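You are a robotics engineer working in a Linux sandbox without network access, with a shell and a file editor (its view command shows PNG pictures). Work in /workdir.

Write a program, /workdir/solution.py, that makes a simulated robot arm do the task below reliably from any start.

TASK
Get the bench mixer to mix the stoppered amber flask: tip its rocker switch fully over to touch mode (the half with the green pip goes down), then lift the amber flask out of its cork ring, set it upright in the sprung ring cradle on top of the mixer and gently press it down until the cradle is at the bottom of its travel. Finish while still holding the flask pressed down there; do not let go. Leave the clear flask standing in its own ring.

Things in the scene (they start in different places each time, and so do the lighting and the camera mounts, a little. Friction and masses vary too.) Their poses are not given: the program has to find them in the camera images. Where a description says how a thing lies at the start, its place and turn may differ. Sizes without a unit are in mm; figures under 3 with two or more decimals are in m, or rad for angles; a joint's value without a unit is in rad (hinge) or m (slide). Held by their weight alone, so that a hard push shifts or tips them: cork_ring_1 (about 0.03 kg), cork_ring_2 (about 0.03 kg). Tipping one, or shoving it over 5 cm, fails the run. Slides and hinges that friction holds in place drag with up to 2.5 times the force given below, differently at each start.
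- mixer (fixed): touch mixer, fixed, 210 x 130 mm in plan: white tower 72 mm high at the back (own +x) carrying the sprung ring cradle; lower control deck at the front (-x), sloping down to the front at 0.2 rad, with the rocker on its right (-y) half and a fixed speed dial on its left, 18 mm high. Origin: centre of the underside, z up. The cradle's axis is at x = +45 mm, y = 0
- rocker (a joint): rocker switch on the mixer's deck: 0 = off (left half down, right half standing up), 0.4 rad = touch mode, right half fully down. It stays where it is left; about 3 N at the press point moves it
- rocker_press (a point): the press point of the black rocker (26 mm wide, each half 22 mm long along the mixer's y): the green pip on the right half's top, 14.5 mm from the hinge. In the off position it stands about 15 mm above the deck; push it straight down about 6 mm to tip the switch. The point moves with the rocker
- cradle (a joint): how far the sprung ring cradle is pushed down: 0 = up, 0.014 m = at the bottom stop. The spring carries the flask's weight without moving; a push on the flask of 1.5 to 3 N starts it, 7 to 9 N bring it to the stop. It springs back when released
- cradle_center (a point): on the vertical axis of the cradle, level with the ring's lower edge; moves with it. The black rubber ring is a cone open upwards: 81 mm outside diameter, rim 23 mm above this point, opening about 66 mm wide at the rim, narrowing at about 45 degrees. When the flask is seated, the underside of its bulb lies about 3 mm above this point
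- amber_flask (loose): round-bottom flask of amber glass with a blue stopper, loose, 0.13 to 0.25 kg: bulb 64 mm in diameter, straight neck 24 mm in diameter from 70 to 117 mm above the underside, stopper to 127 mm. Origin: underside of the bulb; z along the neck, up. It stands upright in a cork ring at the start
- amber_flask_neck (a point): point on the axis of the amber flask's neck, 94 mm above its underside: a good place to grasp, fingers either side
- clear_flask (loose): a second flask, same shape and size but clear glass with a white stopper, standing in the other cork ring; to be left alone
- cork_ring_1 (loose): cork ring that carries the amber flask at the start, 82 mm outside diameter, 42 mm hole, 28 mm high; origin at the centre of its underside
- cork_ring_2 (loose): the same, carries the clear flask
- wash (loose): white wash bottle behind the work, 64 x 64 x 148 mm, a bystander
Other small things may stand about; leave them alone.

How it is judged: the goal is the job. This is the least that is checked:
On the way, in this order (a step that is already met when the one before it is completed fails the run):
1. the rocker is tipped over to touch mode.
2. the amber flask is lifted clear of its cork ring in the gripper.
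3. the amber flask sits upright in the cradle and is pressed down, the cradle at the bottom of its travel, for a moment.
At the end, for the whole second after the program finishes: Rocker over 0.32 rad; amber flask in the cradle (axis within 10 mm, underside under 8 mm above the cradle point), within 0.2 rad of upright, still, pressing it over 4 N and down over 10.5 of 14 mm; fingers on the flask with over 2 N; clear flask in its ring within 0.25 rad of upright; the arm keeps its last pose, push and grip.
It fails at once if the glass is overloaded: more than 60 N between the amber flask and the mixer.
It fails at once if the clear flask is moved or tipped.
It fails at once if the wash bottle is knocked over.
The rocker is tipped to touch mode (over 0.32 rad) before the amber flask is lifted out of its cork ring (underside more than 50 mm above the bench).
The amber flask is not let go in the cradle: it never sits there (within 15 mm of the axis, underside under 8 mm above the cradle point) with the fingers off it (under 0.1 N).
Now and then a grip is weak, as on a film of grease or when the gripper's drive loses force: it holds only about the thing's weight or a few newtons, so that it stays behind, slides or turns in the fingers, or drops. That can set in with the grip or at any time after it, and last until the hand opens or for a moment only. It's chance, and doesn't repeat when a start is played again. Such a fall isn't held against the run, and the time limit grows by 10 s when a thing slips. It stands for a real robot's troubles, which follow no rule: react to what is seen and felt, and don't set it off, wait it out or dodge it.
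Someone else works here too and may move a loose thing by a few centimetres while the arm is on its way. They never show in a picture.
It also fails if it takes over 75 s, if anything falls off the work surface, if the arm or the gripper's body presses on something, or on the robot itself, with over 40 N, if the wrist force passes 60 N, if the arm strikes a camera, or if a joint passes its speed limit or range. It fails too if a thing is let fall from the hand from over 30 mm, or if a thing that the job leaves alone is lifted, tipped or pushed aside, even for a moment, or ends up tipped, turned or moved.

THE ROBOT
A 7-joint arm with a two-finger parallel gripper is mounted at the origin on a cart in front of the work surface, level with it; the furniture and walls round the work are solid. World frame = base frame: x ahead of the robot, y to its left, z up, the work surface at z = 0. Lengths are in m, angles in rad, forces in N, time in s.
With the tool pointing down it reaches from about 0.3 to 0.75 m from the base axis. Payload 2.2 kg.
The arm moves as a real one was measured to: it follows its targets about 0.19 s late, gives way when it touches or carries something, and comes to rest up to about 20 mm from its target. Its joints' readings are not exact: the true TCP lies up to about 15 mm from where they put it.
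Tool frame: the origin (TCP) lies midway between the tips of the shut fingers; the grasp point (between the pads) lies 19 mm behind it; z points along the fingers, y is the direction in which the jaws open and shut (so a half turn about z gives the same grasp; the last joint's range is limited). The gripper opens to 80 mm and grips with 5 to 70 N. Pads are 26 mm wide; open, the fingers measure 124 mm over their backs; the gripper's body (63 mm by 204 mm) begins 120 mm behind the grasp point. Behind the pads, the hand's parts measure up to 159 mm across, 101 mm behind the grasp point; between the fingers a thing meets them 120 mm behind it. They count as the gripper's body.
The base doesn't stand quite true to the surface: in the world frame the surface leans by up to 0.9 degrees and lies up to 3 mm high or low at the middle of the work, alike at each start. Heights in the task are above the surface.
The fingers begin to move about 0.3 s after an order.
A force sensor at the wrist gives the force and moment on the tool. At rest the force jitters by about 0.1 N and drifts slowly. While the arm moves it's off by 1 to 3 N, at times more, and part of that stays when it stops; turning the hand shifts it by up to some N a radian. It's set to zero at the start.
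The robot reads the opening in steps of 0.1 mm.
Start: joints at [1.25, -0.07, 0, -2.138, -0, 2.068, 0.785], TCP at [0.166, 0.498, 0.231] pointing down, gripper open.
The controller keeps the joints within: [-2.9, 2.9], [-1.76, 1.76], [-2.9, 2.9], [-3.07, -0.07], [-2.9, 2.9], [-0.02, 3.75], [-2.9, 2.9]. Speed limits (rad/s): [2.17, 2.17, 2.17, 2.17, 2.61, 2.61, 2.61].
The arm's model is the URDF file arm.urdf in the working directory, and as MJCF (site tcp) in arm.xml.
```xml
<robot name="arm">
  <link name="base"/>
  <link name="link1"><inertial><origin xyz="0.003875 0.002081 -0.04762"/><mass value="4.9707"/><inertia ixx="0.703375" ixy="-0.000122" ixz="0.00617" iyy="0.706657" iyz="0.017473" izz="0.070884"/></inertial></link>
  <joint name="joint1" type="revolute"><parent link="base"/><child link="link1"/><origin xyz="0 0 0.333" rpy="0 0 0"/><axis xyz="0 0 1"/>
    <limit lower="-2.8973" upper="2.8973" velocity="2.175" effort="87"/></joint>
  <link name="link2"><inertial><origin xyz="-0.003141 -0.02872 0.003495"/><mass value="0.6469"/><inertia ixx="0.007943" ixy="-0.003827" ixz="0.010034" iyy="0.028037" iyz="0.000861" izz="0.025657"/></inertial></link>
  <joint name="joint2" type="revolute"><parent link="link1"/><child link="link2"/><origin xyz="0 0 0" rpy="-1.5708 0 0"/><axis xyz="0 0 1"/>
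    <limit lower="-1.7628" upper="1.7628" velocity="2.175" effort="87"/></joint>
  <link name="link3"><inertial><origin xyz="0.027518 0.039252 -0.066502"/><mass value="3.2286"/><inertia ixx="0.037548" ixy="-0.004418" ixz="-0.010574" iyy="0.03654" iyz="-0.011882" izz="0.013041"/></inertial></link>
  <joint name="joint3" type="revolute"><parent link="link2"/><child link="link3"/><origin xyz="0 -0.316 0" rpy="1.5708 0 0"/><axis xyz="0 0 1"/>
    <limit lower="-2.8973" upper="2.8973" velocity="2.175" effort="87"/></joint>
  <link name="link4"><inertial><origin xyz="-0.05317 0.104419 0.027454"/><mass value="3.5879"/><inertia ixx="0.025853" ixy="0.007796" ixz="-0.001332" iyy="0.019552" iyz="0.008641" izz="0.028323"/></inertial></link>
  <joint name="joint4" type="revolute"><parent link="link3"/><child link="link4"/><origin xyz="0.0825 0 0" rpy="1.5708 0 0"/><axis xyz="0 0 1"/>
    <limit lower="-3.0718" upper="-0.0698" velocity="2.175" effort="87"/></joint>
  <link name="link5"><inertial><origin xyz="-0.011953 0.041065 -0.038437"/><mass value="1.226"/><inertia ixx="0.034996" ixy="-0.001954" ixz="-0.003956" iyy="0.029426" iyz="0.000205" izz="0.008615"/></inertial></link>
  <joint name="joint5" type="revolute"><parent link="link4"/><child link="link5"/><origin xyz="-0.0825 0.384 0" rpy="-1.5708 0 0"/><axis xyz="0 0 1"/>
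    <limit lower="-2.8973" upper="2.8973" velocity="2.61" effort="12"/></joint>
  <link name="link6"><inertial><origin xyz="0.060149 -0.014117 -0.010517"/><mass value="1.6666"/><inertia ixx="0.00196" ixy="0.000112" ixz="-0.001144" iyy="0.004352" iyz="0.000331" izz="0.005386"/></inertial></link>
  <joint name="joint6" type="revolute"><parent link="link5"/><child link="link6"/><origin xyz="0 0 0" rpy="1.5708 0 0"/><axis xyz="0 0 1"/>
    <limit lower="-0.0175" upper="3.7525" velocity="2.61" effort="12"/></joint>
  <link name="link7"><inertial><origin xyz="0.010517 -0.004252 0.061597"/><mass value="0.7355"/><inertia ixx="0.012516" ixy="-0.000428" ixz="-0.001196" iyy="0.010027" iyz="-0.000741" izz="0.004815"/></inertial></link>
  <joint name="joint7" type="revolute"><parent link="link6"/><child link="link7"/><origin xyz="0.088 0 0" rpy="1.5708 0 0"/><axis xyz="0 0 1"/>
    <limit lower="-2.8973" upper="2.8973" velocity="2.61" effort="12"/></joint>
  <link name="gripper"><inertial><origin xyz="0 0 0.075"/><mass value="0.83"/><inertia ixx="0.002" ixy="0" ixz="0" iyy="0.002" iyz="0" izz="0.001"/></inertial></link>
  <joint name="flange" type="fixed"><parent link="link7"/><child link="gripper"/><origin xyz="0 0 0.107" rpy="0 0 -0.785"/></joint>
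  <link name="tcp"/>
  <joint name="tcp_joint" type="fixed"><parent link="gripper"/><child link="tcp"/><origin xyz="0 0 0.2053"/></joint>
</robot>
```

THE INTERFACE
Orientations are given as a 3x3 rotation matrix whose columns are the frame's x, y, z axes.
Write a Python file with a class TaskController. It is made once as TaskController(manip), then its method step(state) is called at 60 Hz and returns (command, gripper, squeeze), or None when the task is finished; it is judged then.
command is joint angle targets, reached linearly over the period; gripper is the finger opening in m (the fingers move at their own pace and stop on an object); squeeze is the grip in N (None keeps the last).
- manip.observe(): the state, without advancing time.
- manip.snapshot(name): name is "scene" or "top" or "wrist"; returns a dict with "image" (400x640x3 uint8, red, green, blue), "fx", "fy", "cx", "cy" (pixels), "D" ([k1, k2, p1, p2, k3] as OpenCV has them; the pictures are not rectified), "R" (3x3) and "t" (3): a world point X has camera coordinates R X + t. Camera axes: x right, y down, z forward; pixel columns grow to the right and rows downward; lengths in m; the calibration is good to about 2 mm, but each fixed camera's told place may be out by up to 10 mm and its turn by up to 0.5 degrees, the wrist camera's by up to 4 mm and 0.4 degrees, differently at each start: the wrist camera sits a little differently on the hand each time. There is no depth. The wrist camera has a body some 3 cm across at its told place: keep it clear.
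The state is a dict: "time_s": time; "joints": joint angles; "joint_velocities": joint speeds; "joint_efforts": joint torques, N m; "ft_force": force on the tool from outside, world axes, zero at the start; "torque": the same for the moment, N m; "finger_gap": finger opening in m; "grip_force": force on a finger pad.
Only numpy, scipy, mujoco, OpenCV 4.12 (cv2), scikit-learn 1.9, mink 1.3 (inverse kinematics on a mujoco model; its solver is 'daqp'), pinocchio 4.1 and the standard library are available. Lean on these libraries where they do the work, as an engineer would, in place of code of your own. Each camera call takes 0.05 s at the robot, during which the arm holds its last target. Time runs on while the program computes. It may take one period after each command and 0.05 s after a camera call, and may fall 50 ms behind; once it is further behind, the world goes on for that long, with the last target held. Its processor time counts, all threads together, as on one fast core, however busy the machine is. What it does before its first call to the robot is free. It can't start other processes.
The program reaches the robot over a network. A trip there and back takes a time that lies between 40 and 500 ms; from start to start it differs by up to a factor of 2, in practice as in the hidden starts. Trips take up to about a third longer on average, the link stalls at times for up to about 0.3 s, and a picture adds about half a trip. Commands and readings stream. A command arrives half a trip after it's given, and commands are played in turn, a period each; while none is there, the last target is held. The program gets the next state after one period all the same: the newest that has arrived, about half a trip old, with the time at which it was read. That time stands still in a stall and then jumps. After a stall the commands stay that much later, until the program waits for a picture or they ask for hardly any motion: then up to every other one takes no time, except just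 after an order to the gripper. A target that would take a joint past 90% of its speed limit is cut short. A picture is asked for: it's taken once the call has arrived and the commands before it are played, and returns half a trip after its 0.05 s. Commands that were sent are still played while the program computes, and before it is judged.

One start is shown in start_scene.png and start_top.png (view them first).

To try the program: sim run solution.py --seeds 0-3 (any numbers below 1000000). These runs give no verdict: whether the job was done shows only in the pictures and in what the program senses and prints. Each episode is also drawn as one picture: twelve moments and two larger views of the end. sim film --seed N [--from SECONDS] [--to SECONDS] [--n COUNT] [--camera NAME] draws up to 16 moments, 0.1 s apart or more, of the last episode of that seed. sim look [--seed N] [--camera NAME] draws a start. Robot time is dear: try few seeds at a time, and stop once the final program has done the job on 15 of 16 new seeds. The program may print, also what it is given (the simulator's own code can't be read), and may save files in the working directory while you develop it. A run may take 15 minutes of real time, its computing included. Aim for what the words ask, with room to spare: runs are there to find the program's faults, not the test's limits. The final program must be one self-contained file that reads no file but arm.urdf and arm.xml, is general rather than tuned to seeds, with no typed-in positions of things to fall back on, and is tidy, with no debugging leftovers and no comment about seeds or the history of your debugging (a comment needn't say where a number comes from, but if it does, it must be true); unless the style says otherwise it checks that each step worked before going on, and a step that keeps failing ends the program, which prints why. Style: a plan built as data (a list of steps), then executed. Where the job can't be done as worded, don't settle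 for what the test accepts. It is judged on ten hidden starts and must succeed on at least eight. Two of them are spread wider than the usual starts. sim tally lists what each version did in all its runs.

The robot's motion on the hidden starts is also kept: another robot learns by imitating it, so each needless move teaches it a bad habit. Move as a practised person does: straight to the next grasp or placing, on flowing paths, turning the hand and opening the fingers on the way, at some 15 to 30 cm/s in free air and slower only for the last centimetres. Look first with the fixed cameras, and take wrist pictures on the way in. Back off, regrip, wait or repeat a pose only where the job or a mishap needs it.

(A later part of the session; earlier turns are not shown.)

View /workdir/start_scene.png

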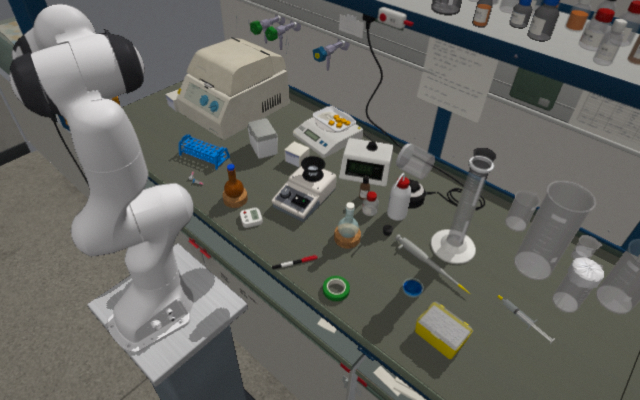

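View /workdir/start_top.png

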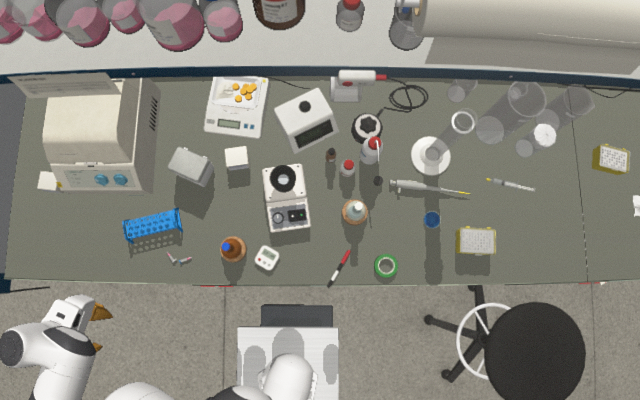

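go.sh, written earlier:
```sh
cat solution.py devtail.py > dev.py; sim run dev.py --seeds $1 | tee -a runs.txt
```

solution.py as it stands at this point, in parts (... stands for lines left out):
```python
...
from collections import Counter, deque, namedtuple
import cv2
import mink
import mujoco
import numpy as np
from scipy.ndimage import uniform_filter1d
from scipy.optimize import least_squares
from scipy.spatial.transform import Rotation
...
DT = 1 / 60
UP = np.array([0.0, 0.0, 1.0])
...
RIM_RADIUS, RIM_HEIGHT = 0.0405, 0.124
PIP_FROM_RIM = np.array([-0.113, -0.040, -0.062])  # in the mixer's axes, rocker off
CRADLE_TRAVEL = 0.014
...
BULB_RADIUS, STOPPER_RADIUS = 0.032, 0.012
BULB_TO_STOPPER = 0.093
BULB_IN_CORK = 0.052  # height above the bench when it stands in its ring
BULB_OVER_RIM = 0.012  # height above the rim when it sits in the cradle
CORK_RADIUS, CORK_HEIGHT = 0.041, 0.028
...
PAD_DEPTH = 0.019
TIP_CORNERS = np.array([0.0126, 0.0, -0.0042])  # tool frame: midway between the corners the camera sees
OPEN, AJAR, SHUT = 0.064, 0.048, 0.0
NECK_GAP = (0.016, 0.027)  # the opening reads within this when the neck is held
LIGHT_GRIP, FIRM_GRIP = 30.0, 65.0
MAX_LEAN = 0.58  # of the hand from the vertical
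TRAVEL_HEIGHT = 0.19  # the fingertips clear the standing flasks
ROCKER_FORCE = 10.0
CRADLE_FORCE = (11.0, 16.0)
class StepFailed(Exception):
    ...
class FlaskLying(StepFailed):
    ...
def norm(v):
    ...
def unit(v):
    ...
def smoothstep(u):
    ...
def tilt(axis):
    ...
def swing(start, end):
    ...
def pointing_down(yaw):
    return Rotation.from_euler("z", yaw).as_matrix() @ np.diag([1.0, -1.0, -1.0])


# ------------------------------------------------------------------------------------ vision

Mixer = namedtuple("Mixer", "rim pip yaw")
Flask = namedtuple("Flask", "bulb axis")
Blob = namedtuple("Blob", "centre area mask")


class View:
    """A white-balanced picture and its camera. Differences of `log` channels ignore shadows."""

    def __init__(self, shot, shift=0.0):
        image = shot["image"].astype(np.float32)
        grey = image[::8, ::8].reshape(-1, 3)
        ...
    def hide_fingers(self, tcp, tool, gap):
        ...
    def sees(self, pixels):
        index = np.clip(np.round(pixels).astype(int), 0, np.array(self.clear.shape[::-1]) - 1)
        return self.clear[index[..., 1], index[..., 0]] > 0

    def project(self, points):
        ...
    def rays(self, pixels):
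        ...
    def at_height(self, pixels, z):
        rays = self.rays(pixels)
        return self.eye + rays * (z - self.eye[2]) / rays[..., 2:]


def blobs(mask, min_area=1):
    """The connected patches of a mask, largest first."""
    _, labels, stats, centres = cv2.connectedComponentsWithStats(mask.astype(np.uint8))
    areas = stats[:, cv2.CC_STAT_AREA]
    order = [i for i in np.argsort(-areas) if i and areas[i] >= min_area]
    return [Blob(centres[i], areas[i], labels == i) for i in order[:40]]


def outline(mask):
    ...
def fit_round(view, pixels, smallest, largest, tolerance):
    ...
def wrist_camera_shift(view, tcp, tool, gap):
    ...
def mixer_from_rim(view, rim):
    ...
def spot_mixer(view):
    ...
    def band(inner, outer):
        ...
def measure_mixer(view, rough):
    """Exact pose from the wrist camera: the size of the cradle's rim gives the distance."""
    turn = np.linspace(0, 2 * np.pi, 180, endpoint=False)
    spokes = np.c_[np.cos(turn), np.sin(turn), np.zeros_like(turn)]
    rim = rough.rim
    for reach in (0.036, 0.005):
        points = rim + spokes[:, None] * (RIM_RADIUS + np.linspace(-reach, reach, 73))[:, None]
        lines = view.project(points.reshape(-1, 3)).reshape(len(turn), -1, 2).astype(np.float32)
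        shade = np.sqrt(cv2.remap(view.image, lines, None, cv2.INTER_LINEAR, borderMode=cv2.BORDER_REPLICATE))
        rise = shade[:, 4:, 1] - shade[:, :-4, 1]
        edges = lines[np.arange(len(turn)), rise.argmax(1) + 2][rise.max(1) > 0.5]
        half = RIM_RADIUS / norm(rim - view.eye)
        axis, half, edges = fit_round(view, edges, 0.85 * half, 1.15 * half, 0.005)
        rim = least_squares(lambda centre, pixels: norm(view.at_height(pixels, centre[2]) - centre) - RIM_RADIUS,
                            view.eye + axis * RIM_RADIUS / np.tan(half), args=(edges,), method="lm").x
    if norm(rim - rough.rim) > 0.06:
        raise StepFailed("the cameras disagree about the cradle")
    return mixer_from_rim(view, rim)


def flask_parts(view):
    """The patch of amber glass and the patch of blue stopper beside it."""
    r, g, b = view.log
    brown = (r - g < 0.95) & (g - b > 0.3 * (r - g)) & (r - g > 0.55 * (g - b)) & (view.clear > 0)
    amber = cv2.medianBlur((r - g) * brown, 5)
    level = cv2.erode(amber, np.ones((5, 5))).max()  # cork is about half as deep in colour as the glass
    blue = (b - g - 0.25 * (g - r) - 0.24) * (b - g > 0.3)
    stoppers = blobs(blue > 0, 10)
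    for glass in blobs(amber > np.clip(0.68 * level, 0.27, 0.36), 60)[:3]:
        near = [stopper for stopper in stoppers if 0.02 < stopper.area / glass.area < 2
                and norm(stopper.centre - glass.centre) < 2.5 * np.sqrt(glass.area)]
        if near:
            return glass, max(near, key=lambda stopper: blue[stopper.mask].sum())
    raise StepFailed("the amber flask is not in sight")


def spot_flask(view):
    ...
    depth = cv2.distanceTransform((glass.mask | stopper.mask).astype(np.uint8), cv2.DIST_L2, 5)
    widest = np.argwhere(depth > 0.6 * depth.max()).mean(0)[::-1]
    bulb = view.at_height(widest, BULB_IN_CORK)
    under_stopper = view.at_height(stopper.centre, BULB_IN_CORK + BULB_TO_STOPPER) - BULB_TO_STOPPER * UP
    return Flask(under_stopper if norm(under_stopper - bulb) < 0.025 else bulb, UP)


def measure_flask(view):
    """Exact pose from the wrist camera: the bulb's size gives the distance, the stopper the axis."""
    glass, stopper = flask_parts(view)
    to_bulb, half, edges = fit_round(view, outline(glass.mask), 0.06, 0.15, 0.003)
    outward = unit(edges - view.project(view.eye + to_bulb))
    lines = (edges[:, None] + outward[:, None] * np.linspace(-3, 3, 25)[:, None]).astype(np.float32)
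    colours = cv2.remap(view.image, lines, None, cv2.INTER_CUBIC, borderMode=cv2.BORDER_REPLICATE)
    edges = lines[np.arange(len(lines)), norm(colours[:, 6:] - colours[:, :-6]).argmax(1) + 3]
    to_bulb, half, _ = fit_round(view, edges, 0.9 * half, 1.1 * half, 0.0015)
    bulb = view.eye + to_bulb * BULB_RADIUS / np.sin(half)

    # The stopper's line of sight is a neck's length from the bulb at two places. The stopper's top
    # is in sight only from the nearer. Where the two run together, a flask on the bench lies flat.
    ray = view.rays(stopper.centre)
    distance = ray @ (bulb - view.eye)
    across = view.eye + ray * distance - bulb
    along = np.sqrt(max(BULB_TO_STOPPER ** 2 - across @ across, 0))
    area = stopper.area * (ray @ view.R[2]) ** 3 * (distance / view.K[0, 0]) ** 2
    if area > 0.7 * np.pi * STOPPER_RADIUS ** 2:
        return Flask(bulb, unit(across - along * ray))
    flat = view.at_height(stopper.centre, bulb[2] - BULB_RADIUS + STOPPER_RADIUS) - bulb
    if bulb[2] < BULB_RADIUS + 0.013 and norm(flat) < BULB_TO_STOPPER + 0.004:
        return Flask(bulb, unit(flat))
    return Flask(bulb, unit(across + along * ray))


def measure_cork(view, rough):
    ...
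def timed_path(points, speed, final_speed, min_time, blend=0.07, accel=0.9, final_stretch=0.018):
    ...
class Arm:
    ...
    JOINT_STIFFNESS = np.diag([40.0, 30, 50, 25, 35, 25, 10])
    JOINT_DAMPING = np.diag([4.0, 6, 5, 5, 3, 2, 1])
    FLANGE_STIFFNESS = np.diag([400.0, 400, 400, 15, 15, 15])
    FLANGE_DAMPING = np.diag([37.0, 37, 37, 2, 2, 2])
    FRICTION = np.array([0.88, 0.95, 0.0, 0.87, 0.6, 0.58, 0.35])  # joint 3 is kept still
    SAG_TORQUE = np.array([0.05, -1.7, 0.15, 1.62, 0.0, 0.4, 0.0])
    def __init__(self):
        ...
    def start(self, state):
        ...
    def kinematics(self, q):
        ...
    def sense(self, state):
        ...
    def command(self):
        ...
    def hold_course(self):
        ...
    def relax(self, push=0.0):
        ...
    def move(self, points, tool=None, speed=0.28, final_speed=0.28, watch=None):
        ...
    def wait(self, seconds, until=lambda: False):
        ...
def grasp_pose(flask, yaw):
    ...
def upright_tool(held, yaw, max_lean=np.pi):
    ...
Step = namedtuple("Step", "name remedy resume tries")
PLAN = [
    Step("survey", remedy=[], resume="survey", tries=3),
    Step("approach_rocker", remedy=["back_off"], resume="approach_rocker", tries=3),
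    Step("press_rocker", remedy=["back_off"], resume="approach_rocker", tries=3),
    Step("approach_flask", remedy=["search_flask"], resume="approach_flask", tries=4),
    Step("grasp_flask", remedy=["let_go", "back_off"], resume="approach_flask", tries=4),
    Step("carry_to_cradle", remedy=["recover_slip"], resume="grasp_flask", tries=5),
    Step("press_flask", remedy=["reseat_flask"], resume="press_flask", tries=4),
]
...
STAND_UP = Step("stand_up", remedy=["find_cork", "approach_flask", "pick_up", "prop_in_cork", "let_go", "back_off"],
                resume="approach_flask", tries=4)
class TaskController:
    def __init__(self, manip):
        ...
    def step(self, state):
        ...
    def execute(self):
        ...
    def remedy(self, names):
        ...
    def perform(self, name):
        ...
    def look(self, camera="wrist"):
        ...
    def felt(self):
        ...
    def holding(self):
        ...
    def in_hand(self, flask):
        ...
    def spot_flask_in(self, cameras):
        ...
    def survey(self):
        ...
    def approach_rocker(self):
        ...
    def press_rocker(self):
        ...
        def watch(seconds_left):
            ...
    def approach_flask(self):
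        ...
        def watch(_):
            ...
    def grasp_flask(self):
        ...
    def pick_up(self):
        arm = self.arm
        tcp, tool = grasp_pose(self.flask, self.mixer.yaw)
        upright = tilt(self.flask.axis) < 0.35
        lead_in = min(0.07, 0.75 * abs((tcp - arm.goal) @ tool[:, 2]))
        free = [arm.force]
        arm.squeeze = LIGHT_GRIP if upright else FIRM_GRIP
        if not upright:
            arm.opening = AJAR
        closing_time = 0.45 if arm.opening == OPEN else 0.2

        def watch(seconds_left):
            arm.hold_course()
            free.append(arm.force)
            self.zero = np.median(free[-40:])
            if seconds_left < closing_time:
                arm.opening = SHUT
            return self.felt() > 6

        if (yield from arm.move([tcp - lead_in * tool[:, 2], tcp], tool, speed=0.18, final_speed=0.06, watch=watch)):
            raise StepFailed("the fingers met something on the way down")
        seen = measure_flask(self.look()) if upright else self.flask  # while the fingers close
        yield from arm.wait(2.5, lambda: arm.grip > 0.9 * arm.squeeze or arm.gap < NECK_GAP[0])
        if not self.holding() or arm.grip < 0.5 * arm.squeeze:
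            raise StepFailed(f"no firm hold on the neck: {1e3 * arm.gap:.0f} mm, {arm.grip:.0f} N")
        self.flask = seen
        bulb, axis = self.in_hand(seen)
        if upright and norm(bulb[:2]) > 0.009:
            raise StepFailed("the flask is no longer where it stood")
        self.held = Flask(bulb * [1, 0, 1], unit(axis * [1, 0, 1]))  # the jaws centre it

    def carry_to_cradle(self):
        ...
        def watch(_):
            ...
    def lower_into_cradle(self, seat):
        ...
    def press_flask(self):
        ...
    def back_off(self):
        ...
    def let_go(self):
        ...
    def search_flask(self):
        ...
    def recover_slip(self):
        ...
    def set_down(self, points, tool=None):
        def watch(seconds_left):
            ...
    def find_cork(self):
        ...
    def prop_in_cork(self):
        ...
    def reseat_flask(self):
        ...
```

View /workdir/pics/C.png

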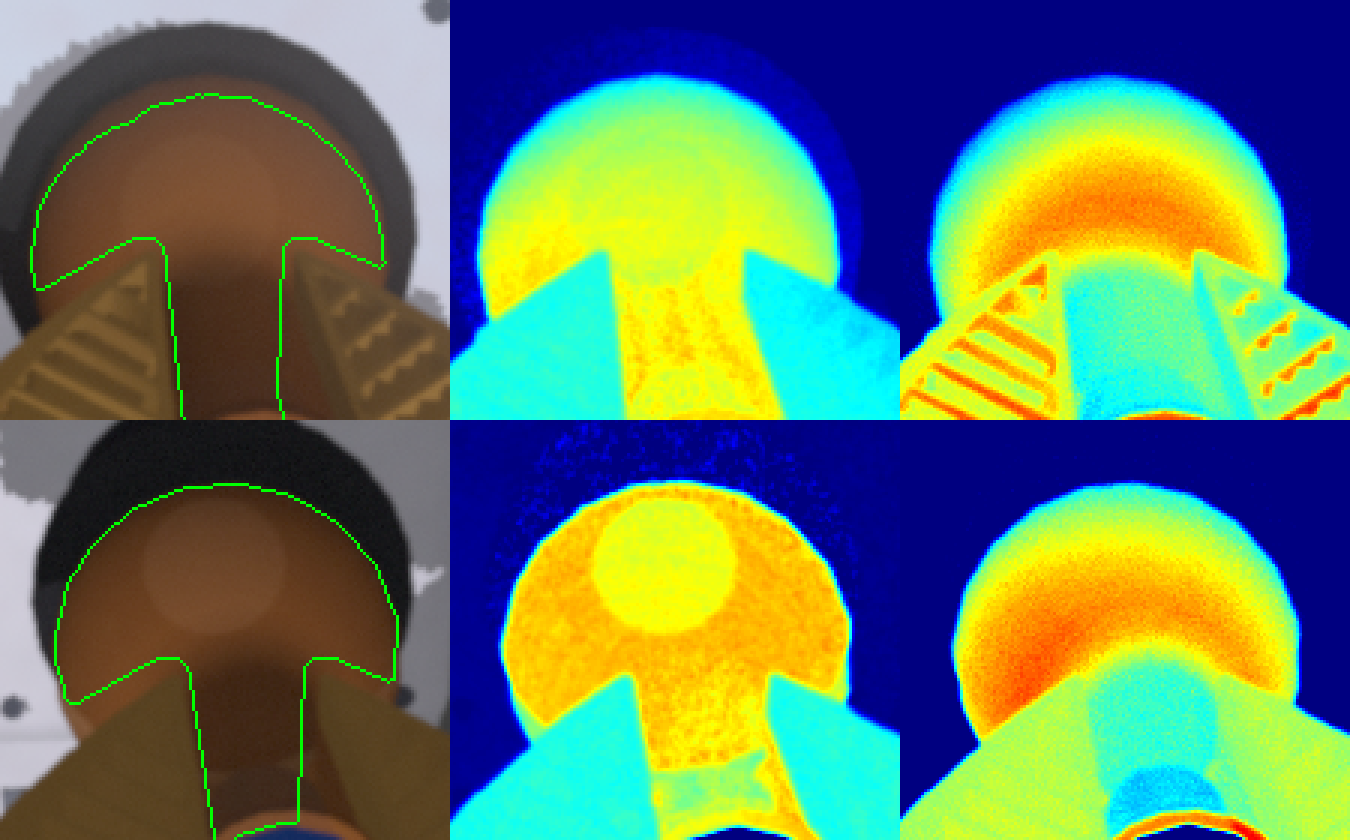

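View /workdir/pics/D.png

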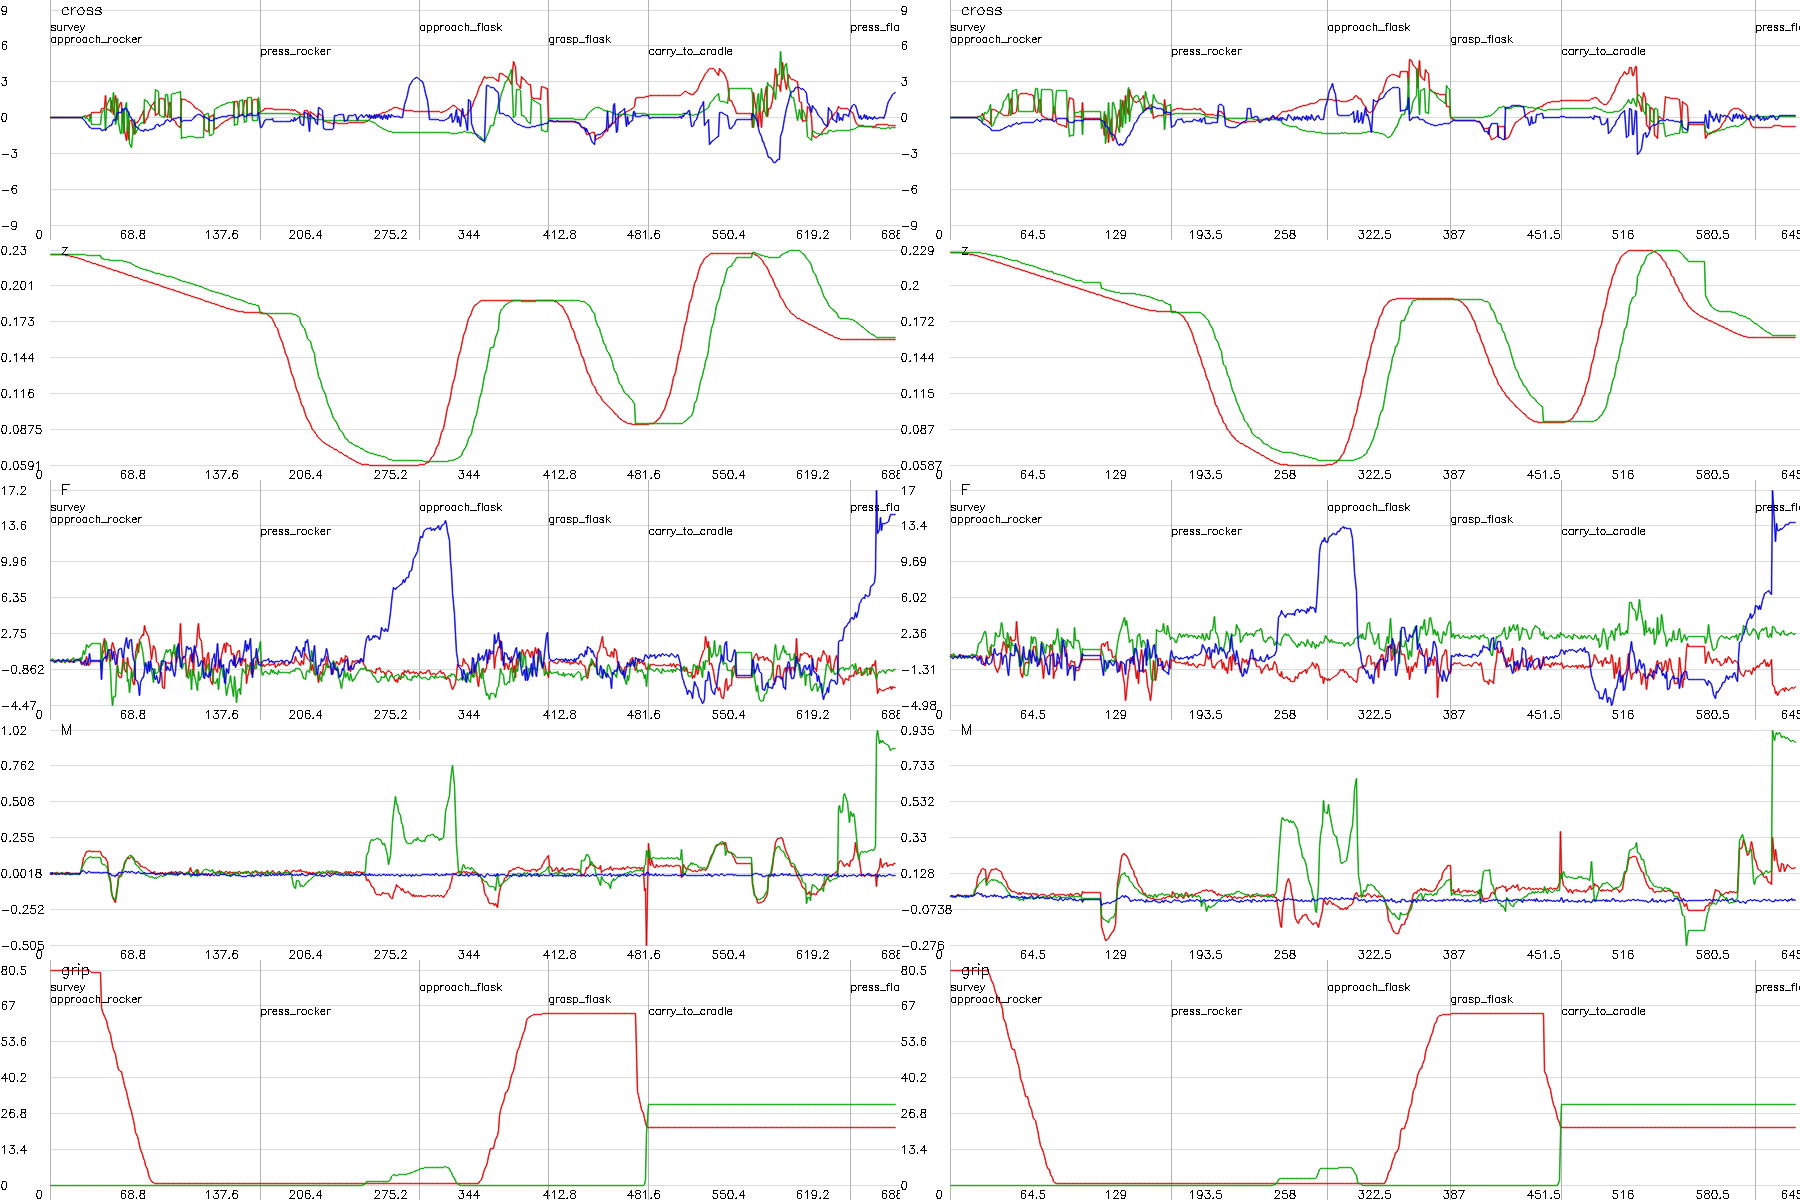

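```bash
cd /workdir; python - <<'E'
s=open('solution.py').read()
a=s.index("    to_bulb, half, edges = fit_round(view, outline(glass.mask)");b=s.index("    bulb = view.eye + to_bulb * BULB")
s=s[:a]+'''    to_bulb, half, _ = fit_round(view, outline(glass.mask), 0.06, 0.15, 0.004)
    for reach, tolerance in ((12, 0.003), (4, 0.0025)):
        spokes = SPOKES @ swing(UP, to_bulb).T
        angles = half + np.linspace(-reach, reach, 41) / view.K[0, 0]
        edges = view.rising_edges(view.log[1] - view.log[0], view.eye + to_bulb, spokes, np.tan(angles), 0.02)
        to_bulb, half, _ = fit_round(view, edges, 0.8 * half, 1.25 * half, tolerance)
'''+s[b:]
a=s.index("    turn = np.linspace(0, 2 * np.pi, 180");b=s.index("        half = RIM_RADIUS / norm(rim - view.eye)")
s=s[:a]+'''    rim, shade = rough.rim, np.sqrt(view.image[..., 1])
    for reach in (0.036, 0.005):
        edges = view.rising_edges(shade, rim, SPOKES, RIM_RADIUS + np.linspace(-reach, reach, 73), 0.5)
'''+s[b:]
s=s.replace('''rays[..., 2:]

''','''rays[..., 2:]

    def rising_edges(self, channel, centre, spokes, radii, least_rise):
        """The pixel on each spoke at which the channel rises most steeply outwards."""
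        points = centre + spokes[:, None] * radii[:, None]
        lines = self.project(points.reshape(-1, 3)).reshape(len(spokes), -1, 2).astype(np.float32)
        values = cv2.remap(channel, lines, None, cv2.INTER_CUBIC, borderMode=cv2.BORDER_REPLICATE)
        rise = values[:, 4:] - values[:, :-4]
        return lines[np.arange(len(spokes)), rise.argmax(1) + 2][rise.max(1) > least_rise]

''',1).replace('''"centre area mask")
''','''"centre area mask")
SPOKES = np.array([(np.cos(a), np.sin(a), 0) for a in np.radians(np.arange(0, 360, 2))])
''')
s=s.replace('''0.27, 0.36), 60)[:3]:
''','''0.27, 0.36), 60):
        if not 0.25 < norm(view.at_height(glass.centre, BULB_IN_CORK)) < 0.8:
            continue
''')
s=s.replace('''        self.flask = seen
        bulb, axis = self.in_hand(seen)
''','''        if norm((seen.bulb - self.flask.bulb)[:2]) > 0.005:
            self.flask = seen
        bulb, axis = self.in_hand(self.flask)
''')
open('solution.py','w').write(s)
E
python t5.py | cut -c1-200 | grep -v "^  cork" && bash go.sh 3,5,10-15 | grep -v drawn | cut -c1-175 | grep -v -e survey -e approach_rocker
```

```text
[0.5488 0.0452 0.124 ] [0.4328 0.0481 0.062 ] -0.3648900922347992 0.52 114.0 [0.4693 0.2555 0.052 ] [0.4619 0.2567 0.052 ]
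[ 0.5438 -0.0151  0.124 ] [ 0.4525 -0.0873  0.062 ] 0.3290202466182885 0.47 106.0 [ 0.4754 -0.3041  0.052 ] [ 0.4492 -0.3348  0.052 ]
[0.5976 0.0438 0.124 ] [0.4824 0.0405 0.062 ] -0.31144909263596726 0.39 129.0 [ 0.5023 -0.1973  0.052 ] [ 0.456 -0.219  0.052]
[0.5759 0.0605 0.124 ] [0.47   0.0166 0.062 ] 0.05250073045893362 0.47 115.0 [ 0.4446 -0.205   0.052 ] [ 0.4124 -0.221   0.052 ]
[ 0.5722 -0.0764  0.124 ] [ 0.4575 -0.0808  0.062 ] -0.3017871330017192 0.55 129.0 [0.3644 0.2752 0.052 ] [0.3583 0.275  0.052 ]
[ 0.5635 -0.035   0.124 ] [ 0.4506 -0.0566  0.062 ] -0.1516863827474488 0.57 120.0 [ 0.4875 -0.177   0.052 ] [ 0.5428 -0.1356  0.052 ]
[ 0.5441 -0.018   0.124 ] [ 0.4325 -0.0482  0.062 ] -0.0764184432189531 0.39 106.0 [ 0.508  -0.2993  0.052 ] [ 0.5162 -0.2854  0.052 ]
[ 0.6129 -0.0356  0.124 ] [ 0.5    -0.0531  0.062 ] -0.18689057617419716 0.53 115.0 [0.4069 0.1584 0.052 ] [0.3995 0.1575 0.052 ]
[0.6003 0.01   0.124 ] [ 0.5015 -0.0498  0.062 ] 0.20394336678206829 0.52 134.0 [0.4229 0.1166 0.052 ] [0.4309 0.1139 0.052 ]
[0.6198 0.0049 0.124 ] [ 0.5242 -0.055   0.062 ] 0.21937362490528306 0.49 111.0 [0.4366 0.2046 0.052 ] [0.3893 0.1766 0.052 ]
[ 0.5595 -0.0122  0.124 ] [ 0.4457 -0.0219  0.062 ] -0.2553715318684724 0.31 108.0 [0.4649 0.2796 0.052 ] [0.4746 0.2887 0.052 ]
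[0.6202 0.0306 0.124 ] [0.5076 0.031  0.062 ] -0.3436961912035389 0.45 116.0 [0.4364 0.2415 0.052 ] the amber flask is not in sight
data/r_025978.pkl approach_flask [0.4352 0.1999 0.0473] [-0.0171  0.001   0.9999]
data/r_025978.pkl grasp_flask [0.4336 0.1996 0.0513] [-0.0074  0.0063  1.    ]
data/r_025978.pkl press_flask [ 0.6246 -0.0052  0.1253] [0.0248 0.0035 0.9997]
data/r_114724.pkl approach_flask [ 0.496  -0.1875  0.0532] [-0.0103  0.022   0.9997]
data/r_114724.pkl carry_flask [ 0.4953 -0.1899  0.0507] [-0.0083 -0.0015  1.    ]
data/r_114724.pkl press_flask the amber flask is not in sight
data/r_202399.pkl approach_flask [ 0.4496 -0.2073  0.059 ] [-0.0007  0.0215  0.9998]
data/r_202399.pkl carry_flask [ 0.566  -0.2497  0.0389] [ 0.4568 -0.5271  0.7166]
data/r_202399.pkl carry_flask [ 0.5826 -0.2693  0.0405] [ 0.6293 -0.7758  0.0472]
data/r_202399.pkl press_flask [ 0.5827 -0.2693  0.0407] [ 0.6289 -0.7762  0.0451]
data/r_297193.pkl approach_flask [0.4711 0.2558 0.0503] [-0.0137 -0.0047  0.9999]
data/r_297193.pkl carry_flask [0.5576 0.0452 0.1647] [ 0.0183 -0.013   0.9997]
data/r_297193.pkl press_flask [0.5552 0.043  0.1267] [ 0.0178 -0.014   0.9997]
data/r_326984.pkl approach_flask [0.4141 0.1596 0.0528] [-0.0045  0.002   1.    ]
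data/r_326984.pkl grasp_flask [0.4134 0.1586 0.0541] [0.0044 0.0048 1.    ]
data/r_326984.pkl press_flask [ 0.6236 -0.0427  0.1274] [0.0193 0.0018 0.9998]
data/r_386319.pkl approach_flask [0.4322 0.1177 0.0499] [-0.014   0.008   0.9999]
data/r_386319.pkl grasp_flask [0.4309 0.1178 0.0536] [-0.0019  0.0127  0.9999]
data/r_386319.pkl press_flask [0.6132 0.0103 0.1279] [0.0274 0.0085 0.9996]
data/r_551620.pkl approach_flask [ 0.4855 -0.3304  0.0545] [-0.0024  0.0266  0.9996]
data/r_551620.pkl grasp_flask [ 0.4842 -0.3292  0.0559] [0.0004 0.0294 0.9996]
data/r_551620.pkl press_flask [ 0.5626 -0.0334  0.1254] [0.0255 0.0087 0.9996]
data/r_551620.pkl reseat_flask [ 0.5625 -0.0333  0.1254] [0.0256 0.0084 0.9996]
data/r_551620.pkl press_flask [ 0.5623 -0.0338  0.1256] [-0.0915 -0.0473  0.9947]
data/r_622990.pkl approach_flask [ 0.4991 -0.2093  0.0521] [-0.0092  0.0234  0.9997]
data/r_622990.pkl carry_flask [0.6022 0.0403 0.1571] [-0.022  -0.003   0.9998]
data/r_622990.pkl press_flask [0.6021 0.0389 0.1267] [ 0.0111 -0.0041  0.9999]
data/r_777694.pkl approach_flask [0.3769 0.2779 0.0487] [-0.0063 -0.0052  1.    ]
data/r_777694.pkl carry_flask [ 0.592  -0.0838  0.1559] [ 0.0033 -0.0074  1.    ]
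data/r_777694.pkl press_flask [ 0.5918 -0.0853  0.124 ] [ 0.0104 -0.0114  0.9999]
data/r_858730.pkl approach_flask [ 0.5099 -0.3085  0.0523] [-0.0101  0.0232  0.9997]
data/r_858730.pkl carry_flask [ 0.556  -0.0182  0.1575] [-0.0062 -0.0107  0.9999]
data/r_858730.pkl press_flask [ 0.5574 -0.02    0.1281] [ 0.0233 -0.0083  0.9997]
off angle [-0.0177]
seed 3: ran (21.9 s)
  peaks (forces smoothed over 0.04 s; joint_speed as a share of its limit): {'wrist_N': 13.25, 'joint_speed': 0.3}
  printed:
    ID 202399 [0.0002 0.0005 0.0022]
      5.4 press_rocker     tcp [0.4751 0.0194 0.0618] err [1.1 0.6 3.4] F 10.9 gap 0.4 grip 6 [0.5887 0.0667 0.1224] [0.477  0.019  0.0604] 0.06318567226847491
      7.1 approach_flask   tcp [ 0.4256 -0.2057  0.1894] err [ 1.   0.6 -0.6] F -0.1 gap 64.0 grip 0 [ 0.4632 -0.2012  0.106 ] [-0.0192  0.0149  0.9997]
      8.9 grasp_flask      tcp [ 0.464  -0.2003  0.1433] err [ 1.5  0.4 -0.7] F -0.3 gap 18.4 grip 30 [ 0.4486 -0.2073  0.0556] [-0.0011  0.0203  0.9998]
    grasp_flask: the flask is no longer where it stood
      9.6 let_go           tcp [ 0.4637 -0.2002  0.1431] err [ 1.2  0.4 -0.9] F -0.2 gap 40.0 grip 0 [ 0.4486 -0.2073  0.0556] [-0.0011  0.0203  0.9998]
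     10.2 back_off         tcp [ 0.4645 -0.2004  0.1772] err [  3.   -0.5 -16.8] F -0.1 gap 48.0 grip 0 [ 0.4486 -0.2073  0.0556] [-0.0011  0.0203  0.9998]
     10.8 approach_flask   tcp [ 0.4291 -0.2093  0.1888] err [ 0.4 -1.5 -1.2] F -1.3 gap 63.9 grip 0 [ 0.4645 -0.2021  0.1061] [-0.0223  0.0378  0.999 ]
     12.6 grasp_flask      tcp [ 0.4654 -0.1997  0.1434] err [ 1.7  1.  -0.7] F 0.3 gap 17.4 grip 29 [ 0.4487 -0.2071  0.0555] [-0.004   0.0467  0.9989]
    grasp_flask: the flask is no longer where it stood
     13.3 let_go           tcp [ 0.4652 -0.1997  0.1432] err [ 1.6  1.  -0.8] F 0.2 gap 37.2 grip 0 [ 0.4487 -0.2071  0.0555] [-0.004   0.0467  0.9989]
     14.0 back_off         tcp [ 0.4655 -0.1998  0.176 ] err [  2.9  -1.  -18. ] F -0.1 gap 48.0 grip 0 [ 0.4487 -0.2071  0.0555] [-0.004   0.0467  0.9989]
     14.5 approach_flask   tcp [ 0.4289 -0.2079  0.1888] err [ 0.3 -1.5 -1.2] F 0.0 gap 64.0 grip 0 [ 0.4641 -0.2019  0.1058] [-0.0224  0.04    0.999 ]
     16.7 grasp_flask      tcp [ 0.4649 -0.1992  0.143 ] err [ 1.7  1.2 -0.8] F 0.5 gap 17.9 grip 30 [ 0.4487 -0.207   0.0557] [-0.0035  0.0496  0.9988]
    grasp_flask: the flask is no longer where it stood
     17.4 let_go           tcp [ 0.4648 -0.1992  0.1429] err [ 1.6  1.1 -0.8] F 0.3 gap 36.8 grip 0 [ 0.4487 -0.207   0.0557] [-0.0035  0.0496  0.9988]
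     18.0 back_off         tcp [ 0.465  -0.1994  0.1729] err [  2.9  -1.1 -20.8] F 0.9 gap 48.0 grip 0 [ 0.4487 -0.207   0.0557] [-0.0035  0.0496  0.9988]
     18.6 approach_flask   tcp [ 0.4291 -0.2078  0.1887] err [ 0.4 -1.6 -1.3] F 0.6 gap 63.9 grip 0 [ 0.4646 -0.2017  0.1059] [-0.0231  0.0432  0.9988]
     20.4 grasp_flask      tcp [ 0.465  -0.1992  0.143 ] err [ 1.3  0.9 -0.8] F -0.3 gap 17.7 grip 30 [ 0.4487 -0.207   0.0556] [-0.0033  0.0546  0.9985]
    Giving up: grasp_flask failed 4 times: the flask is no longer where it stood
seed 5: ran (13.88 s)
  peaks (forces smoothed over 0.04 s; joint_speed as a share of its limit): {'wrist_N': 12.66, 'joint_speed': 0.34}
  printed:
    ID 114724 [-0.0008  0.0037 -0.0012]
      5.9 press_rocker     tcp [ 0.4565 -0.064   0.0629] err [ 1.  -1.5  2.8] F 10.4 gap 0.4 grip 5 [ 0.5777 -0.0395  0.1241] [ 0.4584 -0.063   0.0621] -0.14566884425773272
      7.2 approach_flask   tcp [ 0.4684 -0.1735  0.1893] err [ 0.7  0.6 -0.7] F 0.5 gap 63.9 grip 0 [ 0.496  -0.1875  0.0531] [-0.0106  0.0217  0.9997]
      9.2 grasp_flask      tcp [ 0.4964 -0.1873  0.0903] err [ 0.8 -0.6 -0.8] F 1.4 gap 21.6 grip 30 [ 0.496  -0.1875  0.0531] [-0.0106  0.0217  0.9997]
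     11.5 carry_to_cradle  tcp [ 0.5782 -0.0399  0.1658] err [-0.3 -0.3  6.5] F 4.8 gap 21.6 grip 30 [ 0.496  -0.1875  0.0531] [-0.0106  0.0217  0.9997]
     12.4 press_flask      tcp [ 0.5782 -0.0398  0.1564] err [-0.3 -0.3 -3. ] F 11.7 gap 21.6 grip 30 [ 0.5774 -0.0404  0.1269] [ 0.0252 -0.002   0.9997]
    Done: mixer in touch mode, flask held down with 11.7 N
seed 10: ran (16.42 s)
  peaks (forces smoothed over 0.04 s; joint_speed as a share of its limit): {'wrist_N': 13.59, 'joint_speed': 0.32}
  printed:
    ID 172488 [ 0.0027 -0.0008 -0.0023]
      6.3 press_rocker     tcp [ 0.4504 -0.032   0.0625] err [ 0.6 -1.2  2.4] F 10.7 gap 0.4 grip 6 [ 0.5728 -0.0189  0.124 ] [ 0.4528 -0.0315  0.062 ] -0.23560790489860275
      8.3 approach_flask   tcp [0.4459 0.2842 0.1892] err [ 0.4 -0.1 -0.8] F 1.2 gap 64.0 grip 0 [0.4745 0.2791 0.0491] [-0.012  -0.0019  0.9999]
     10.8 grasp_flask      tcp [0.4754 0.2786 0.0862] err [ 1.4 -0.5 -0.9] F 0.5 gap 21.6 grip 30 [0.4745 0.2791 0.0491] [-0.012  -0.0019  0.9999]
     13.7 carry_to_cradle  tcp [ 0.5737 -0.0205  0.1676] err [-0.5 -1.2  8.5] F 2.5 gap 21.6 grip 30 [0.4745 0.2791 0.0491] [-0.012  -0.0019  0.9999]
     14.9 press_flask      tcp [ 0.5735 -0.0207  0.1561] err [-0.7 -1.5 -3. ] F 11.7 gap 21.6 grip 30 [ 0.573  -0.0208  0.1278] [ 0.0319 -0.0068  0.9995]
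    Done: mixer in touch mode, flask held down with 11.7 N
seed 11: ran (18.55 s)
  peaks (forces smoothed over 0.04 s; joint_speed as a share of its limit): {'wrist_N': 14.01, 'joint_speed': 0.29}
  printed:
    ID 125088 [-0.0016 -0.0016 -0.0024]
      5.7 press_rocker     tcp [0.5254 0.0291 0.0614] err [1.1 0.9 1.9] F 12.5 gap 0.4 grip 7 [0.6483 0.0295 0.1235] [0.5272 0.0273 0.0615] -0.3220751185021921
      7.4 approach_flask   tcp [0.4177 0.2477 0.1892] err [ 0.2 -0.2 -0.8] F -1.5 gap 64.0 grip 0 [0.4579 0.2445 0.0483] [-0.0117  0.0049  0.9999]
      9.7 grasp_flask      tcp [0.4587 0.244  0.0857] err [ 1.2 -0.7 -0.6] F 0.4 gap 21.6 grip 30 [0.4579 0.2445 0.0483] [-0.0117  0.0049  0.9999]
     10.2 carry_to_cradle  tcp [0.4593 0.2441 0.1049] err [  1.6  -0.4 -47.5] F -5.1 gap 20.8 grip 30 [0.4579 0.2445 0.0483] [-0.0117  0.0049  0.9999]
    carry_to_cradle: the grip is giving way
     12.3 recover_slip     tcp [0.4574 0.2433 0.0888] err [ 1.3 -1.1 -1. ] F -0.0 gap 48.0 grip 0 [0.4561 0.2438 0.0521] [0.0034 0.0151 0.9999]
     13.5 grasp_flask      tcp [0.4569 0.2431 0.0889] err [ 0.6 -1.3 -1.2] F -0.4 gap 20.9 grip 30 [0.4561 0.2438 0.0521] [0.0034 0.0151 0.9999]
     16.2 carry_to_cradle  tcp [0.647  0.0286 0.166 ] err [-2.2 -0.6  7.7] F 4.1 gap 20.8 grip 30 [0.4561 0.2438 0.0521] [0.0034 0.0151 0.9999]
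     17.1 press_flask      tcp [0.647  0.0285 0.1558] err [-2.2 -0.6 -2.5] F 11.7 gap 20.8 grip 30 [0.6481 0.0281 0.1272] [ 0.0241 -0.0015  0.9997]
    Done: mixer in touch mode, flask held down with 11.7 N
seed 12: ran (14.71 s)
  peaks (forces smoothed over 0.04 s; joint_speed as a share of its limit): {'wrist_N': 13.61, 'joint_speed': 0.31}
  printed:
    ID 845978 [0.0005 0.0012 0.0019]
      5.9 press_rocker     tcp [ 0.5037 -0.0387  0.0626] err [ 0.7 -1.5  2.1] F 10.2 gap 0.4 grip 5 [ 0.6262 -0.0233  0.1245] [ 0.5059 -0.0379  0.0625] -0.2200254133697155
      7.5 approach_flask   tcp [0.5246 0.1814 0.189 ] err [ 0.5  0.3 -1. ] F 0.9 gap 64.0 grip 0 [0.5528 0.1689 0.0498] [-0.0141  0.0008  0.9999]
      9.7 grasp_flask      tcp [0.5536 0.1679 0.0867] err [ 1.3 -1.1 -1.1] F 0.5 gap 21.6 grip 30 [0.5528 0.1689 0.0498] [-0.0141  0.0008  0.9999]
     12.5 carry_to_cradle  tcp [ 0.6273 -0.0248  0.1644] err [-0.4 -1.1  5. ] F 6.4 gap 19.3 grip 65 [0.5528 0.1689 0.0498] [-0.0141  0.0008  0.9999]
     13.2 press_flask      tcp [ 0.6273 -0.0248  0.1616] err [-0.4 -1.1  2.2] F 13.6 gap 19.3 grip 65 [ 0.6263 -0.0248  0.1277] [ 0.0284 -0.0117  0.9995]
    Done: mixer in touch mode, flask held down with 13.6 N
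seed 13: ran (15.2 s)
  peaks (forces smoothed over 0.04 s; joint_speed as a share of its limit): {'wrist_N': 13.08, 'joint_speed': 0.3}
  printed:
    ID 989140 [-0.002   0.0002  0.0026]
      6.0 press_rocker     tcp [ 0.5149 -0.0029  0.0621] err [-0.  -1.6  2.6] F 10.4 gap 0.4 grip 5 [0.6365 0.0201 0.1235] [ 0.5179 -0.0018  0.0615] -0.1579467812127771
      7.5 approach_flask   tcp [ 0.4466 -0.1663  0.1892] err [ 0.4  0.6 -0.8] F 1.4 gap 64.0 grip 0 [ 0.465  -0.1854  0.0544] [-0.012   0.0238  0.9996]
      9.9 grasp_flask      tcp [ 0.4661 -0.1855  0.0923] err [ 1.6 -1.  -0. ] F 0.4 gap 21.6 grip 30 [ 0.465  -0.1854  0.0544] [-0.012   0.0238  0.9996]
     12.6 carry_to_cradle  tcp [0.6385 0.0194 0.1675] err [ 0.3 -0.5  8. ] F 4.4 gap 21.6 grip 30 [ 0.465  -0.1854  0.0544] [-0.012   0.0238  0.9996]
     13.5 press_flask      tcp [0.6385 0.0194 0.1575] err [ 0.2 -0.4 -2. ] F 11.9 gap 21.6 grip 30 [0.6361 0.019  0.1244] [0.0191 0.0005 0.9998]
    Done: mixer in touch mode, flask held down with 11.9 N
seed 14: ran (14.9 s, 0.05 s of it while the program computed)
  peaks (forces smoothed over 0.04 s; joint_speed as a share of its limit): {'wrist_N': 12.82, 'joint_speed': 0.34}
  printed:
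    ID 878853 [-0.0006 -0.0012  0.001 ]
      5.9 press_rocker     tcp [ 0.4491 -0.0921  0.063 ] err [ 1.6 -1.4  2.9] F 10.8 gap 0.4 grip 6 [ 0.5506 -0.0211  0.1242] [ 0.4504 -0.0899  0.0622] 0.261650610731754
      7.2 approach_flask   tcp [ 0.4668 -0.2105  0.1894] err [ 0.7  0.4 -0.6] F 0.3 gap 64.0 grip 0 [ 0.4926 -0.227   0.0525] [-0.014   0.0183  0.9997]
      9.4 grasp_flask      tcp [ 0.4927 -0.2273  0.0895] err [ 0.6 -1.  -1. ] F 0.5 gap 21.6 grip 30 [ 0.4926 -0.227   0.0525] [-0.014   0.0183  0.9997]
     11.8 carry_to_cradle  tcp [ 0.5509 -0.0212  0.1629] err [ 0.  -0.2  3.8] F 4.5 gap 21.6 grip 30 [ 0.4926 -0.227   0.0525] [-0.014   0.0183  0.9997]
     13.4 press_flask      tcp [ 0.5509 -0.0212  0.1551] err [ 0.  -0.2 -4.1] F 12.3 gap 21.6 grip 30 [ 0.5499 -0.0219  0.123 ] [ 0.0274 -0.      0.9996]
    Done: mixer in touch mode, flask held down with 12.3 N
seed 15: ran (22.54 s)
  peaks (forces smoothed over 0.04 s; joint_speed as a share of its limit): {'wrist_N': 12.92, 'joint_speed': 0.31}
  printed:
    ID 258398 [0.0037 0.0002 0.0031]
      5.5 press_rocker     tcp [ 0.4909 -0.0132  0.0622] err [ 0.6 -1.3  2.8] F 10.7 gap 0.4 grip 6 [ 0.6142 -0.0096  0.1234] [ 0.4931 -0.0128  0.0614] -0.31350996742664605
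      7.5 approach_flask   tcp [0.4196 0.2856 0.1892] err [ 0.5 -0.1 -0.8] F 0.1 gap 64.0 grip 0 [0.4614 0.2773 0.1029] [-0.0137 -0.0069  0.9999]
      9.5 grasp_flask      tcp [0.4616 0.2767 0.1397] err [ 0.7 -0.4 -1.2] F -0.1 gap 19.9 grip 30 [0.4466 0.2761 0.047 ] [-0.012  -0.003   0.9999]
    grasp_flask: the flask is no longer where it stood
     10.2 let_go           tcp [0.4615 0.2765 0.1396] err [ 0.7 -0.5 -1.3] F -0.1 gap 37.3 grip 0 [0.4466 0.2761 0.047 ] [-0.012  -0.003   0.9999]
     10.8 back_off         tcp [0.4628 0.2773 0.1723] err [  2.7   0.6 -18.5] F 0.6 gap 48.0 grip 0 [0.4466 0.2761 0.047 ] [-0.012  -0.003   0.9999]
     11.4 approach_flask   tcp [0.4274 0.2831 0.1884] err [ 0.3  1.  -1.6] F -0.2 gap 64.0 grip 0 [0.4633 0.2766 0.1021] [-0.0049  0.0276  0.9996]
     13.6 grasp_flask      tcp [0.4651 0.2766 0.139 ] err [ 2.  -1.1 -1. ] F -0.0 gap 17.7 grip 30 [0.4467 0.2762 0.0489] [0.0093 0.0373 0.9993]
    grasp_flask: the flask is no longer where it stood
     14.3 let_go           tcp [0.4651 0.2766 0.1389] err [ 2.  -1.1 -1.1] F -0.2 gap 37.5 grip 0 [0.4467 0.2762 0.0489] [0.0093 0.0373 0.9993]
     15.0 back_off         tcp [0.4658 0.2793 0.1719] err [  3.    0.2 -18.1] F 0.3 gap 48.0 grip 0 [0.4467 0.2762 0.0489] [0.0093 0.0373 0.9993]
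     15.6 approach_flask   tcp [0.4294 0.2836 0.1886] err [ 1.3 -0.2 -1.4] F 0.3 gap 63.9 grip 0 [0.4637 0.2771 0.1021] [-0.0039  0.0333  0.9994]
     17.4 grasp_flask      tcp [0.4653 0.2779 0.1391] err [ 1.7 -0.5 -1. ] F 0.1 gap 17.8 grip 30 [0.4468 0.2761 0.049 ] [0.0117 0.046  0.9989]
    grasp_flask: the flask is no longer where it stood
     18.1 let_go           tcp [0.4652 0.2778 0.139 ] err [ 1.7 -0.5 -1.1] F 0.1 gap 36.0 grip 0 [0.4468 0.2761 0.049 ] [0.0117 0.046  0.9989]
     18.7 back_off         tcp [0.4661 0.2806 0.1715] err [  2.7   0.6 -18.6] F 0.8 gap 48.0 grip 0 [0.4468 0.2761 0.049 ] [0.0117 0.046  0.9989]
     19.3 approach_flask   tcp [0.4297 0.284  0.1885] err [ 1.5 -0.2 -1.5] F -0.0 gap 63.9 grip 0 [0.4638 0.2772 0.102 ] [-0.0011  0.0443  0.999 ]
     21.1 grasp_flask      tcp [0.465  0.2797 0.1392] err [ 1.2  0.9 -0.8] F -0.3 gap 18.4 grip 30 [0.4466 0.2762 0.0488] [0.0154 0.0594 0.9981]
    Giving up: grasp_flask failed 4 times: the flask is no longer where it stood
8 run
```

```bash
cd /workdir; python - <<'E'
s=open('solution.py').read()
a=s.index("def measure_flask(view)");b=s.index("    bulb = view.eye + to_bulb * BULB")
s=s[:a]+'''def measure_flask(view, over_cradle=False):
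    """Exact pose from the wrist camera: the bulb's size gives the distance, the stopper the axis."""
    glass, stopper = flask_parts(view)
    if over_cradle:  # against grey the glass pales towards its edge, and there is no cork to confuse it with
        pale = blobs((view.log[0] - view.log[1] > 0.16) & (view.clear > 0), 60)
        glass = max(pale, key=lambda blob: (blob.mask & glass.mask).sum())
    to_bulb, half, edges = fit_round(view, outline(glass.mask), 0.06, 0.15, 0.003)
    outward = unit(edges - view.project(view.eye + to_bulb))
    lines = (edges[:, None] + outward[:, None] * np.linspace(-3, 3, 25)[:, None]).astype(np.float32)
    colours = cv2.remap(view.image, lines, None, cv2.INTER_CUBIC, borderMode=cv2.BORDER_REPLICATE)
    edges = lines[np.arange(len(lines)), norm(colours[:, 6:] - colours[:, :-6]).argmax(1) + 3]
    to_bulb, half, _ = fit_round(view, edges, 0.9 * half, 1.1 * half, 0.0025)
'''+s[b:]
a=s.index("    def rising_edges");b=s.index("\ndef blobs")
s=s[:a]+s[b:]
s=s.replace('''        edges = view.rising_edges(shade, rim, SPOKES, RIM_RADIUS + np.linspace(-reach, reach, 73), 0.5)
''','''        points = rim + spokes[:, None] * (RIM_RADIUS + np.linspace(-reach, reach, 73))[:, None]
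        lines = view.project(points.reshape(-1, 3)).reshape(len(spokes), -1, 2).astype(np.float32)
        values = cv2.remap(shade, lines, None, cv2.INTER_CUBIC, borderMode=cv2.BORDER_REPLICATE)
        rise = values[:, 4:] - values[:, :-4]
        edges = lines[np.arange(len(spokes)), rise.argmax(1) + 2][rise.max(1) > 0.5]
''').replace('''SPOKES = np.array([(np.cos(a), np.sin(a), 0) for a in np.radians(np.arange(0, 360, 2))])
''','').replace('''    rim, shade = rough''','''    spokes = np.array([(np.cos(a), np.sin(a), 0) for a in np.radians(np.arange(0, 360, 2))])
    rim, shade = rough''')
s=s.replace('''        index = np.clip(np.round(pixels).astype(int), 0, np.array(self.clear.shape[::-1]) - 1)
        return self.clear[index[..., 1], index[..., 0]] > 0''','''        """Which pixels lie away from the picture's border and the fingers."""
        index = np.clip(np.round(pixels).astype(int), 0, np.array(self.clear.shape[::-1]) - 1)
        return cv2.erode(self.clear, np.ones((5, 5)))[index[..., 1], index[..., 0]] > 0''')
open('solution.py','w').write(s)
E
cat > t9.py <<'E'
from solution import *
import pickle,glob
np.set_printoptions(precision=3,suppress=True,linewidth=250)
a=Arm()
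for f in sorted(glob.glob('data/r_*')):
    d=pickle.load(open(f,'rb'));o=[];seen=set()
    for n,c,i,step,st in d['pics']:
        if n=='wrist' and step in('approach_flask','grasp_flask','press_flask') and step not in seen:
            seen.add(step);a.sense(st);v=View(c,d['shift']);v.hide_fingers(a.tcp,a.tool,a.gap)
            try: F=measure_flask(v,step=='press_flask');o+=[step[0],(1e3*(F.bulb-(d['mixer'][0] if step[0]=='p' else 0))).round(1),tilt(F.axis).round(3)]
            except StepFailed as e:o+=[step[0],e]
    print(f[7:13],*o)
E
python t9.py
```

```text
025978 a [436.2 200.5  51.4] 0.016 g [434.4 199.9  52.7] 0.01 p [-0.3 -0.9 -0. ] 0.018
114724 a [ 497.  -187.1   57.6] 0.024 g [ 494.8 -186.3   55.7] 0.024 p [-1.4 -1.  -0.7] 0.014
125088 a [458.5 244.4  52.5] 0.01 g [457.2 243.3  53.5] 0.005 p [-1.5 -1.4  0.5] 0.015
172488 a [475.3 279.2  52.6] 0.012 g [473.5 277.7  53.3] 0.003 p [-0.8 -1.8  1.8] 0.028
202399 a [ 449.7 -207.3   56.3] 0.021 g [ 449.2 -207.2   56.6] 0.021
258398 a [448.6 277.8  51.5] 0.012 g [448.2 275.9  52.3] 0.004
297193 a [471.9 255.6  52.8] 0.013 p [-1.5 -2.3 -1.1] 0.015
326984 a [415.  159.6  53.7] 0.012 g [413.9 158.6  54.5] 0.005 p [-0.9 -1.7  1.1] 0.01
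386319 a [433.1 118.2  54.7] 0.015 g [431.5 118.   54.3] 0.013 p [-0.5 -0.3  1.6] 0.018
551620 a [ 486.1 -329.6   56.5] 0.024 g [ 484.9 -328.7   57.7] 0.032 p [-0.3 -0.8  0.2] 0.02
622990 a [ 500.2 -209.2   55.7] 0.025 p [-1.6 -0.9 -0. ] 0.005
777694 a [378.  277.8  51.6] 0.011 p [-1.9 -1.7 -1.4] 0.014
845978 a [553.7 169.   53. ] 0.015 g [552.2 168.2  56.9] 0.01 p [-1.3 -1.5 -0.4] 0.021
858730 a [ 511.1 -308.    57.1] 0.024 p [-0.9 -1.3  0.5] 0.017
878853 a [ 493.3 -226.2   55.8] 0.023 g [ 491.3 -225.9   55.8] 0.022 p [-0.7 -0.9 -0.1] 0.035
989140 a [ 465.6 -185.1   56.5] 0.026 g [ 463.7 -184.1   57.5] 0.026 p [-1.3 -1.2 -1.3] 0.012
```

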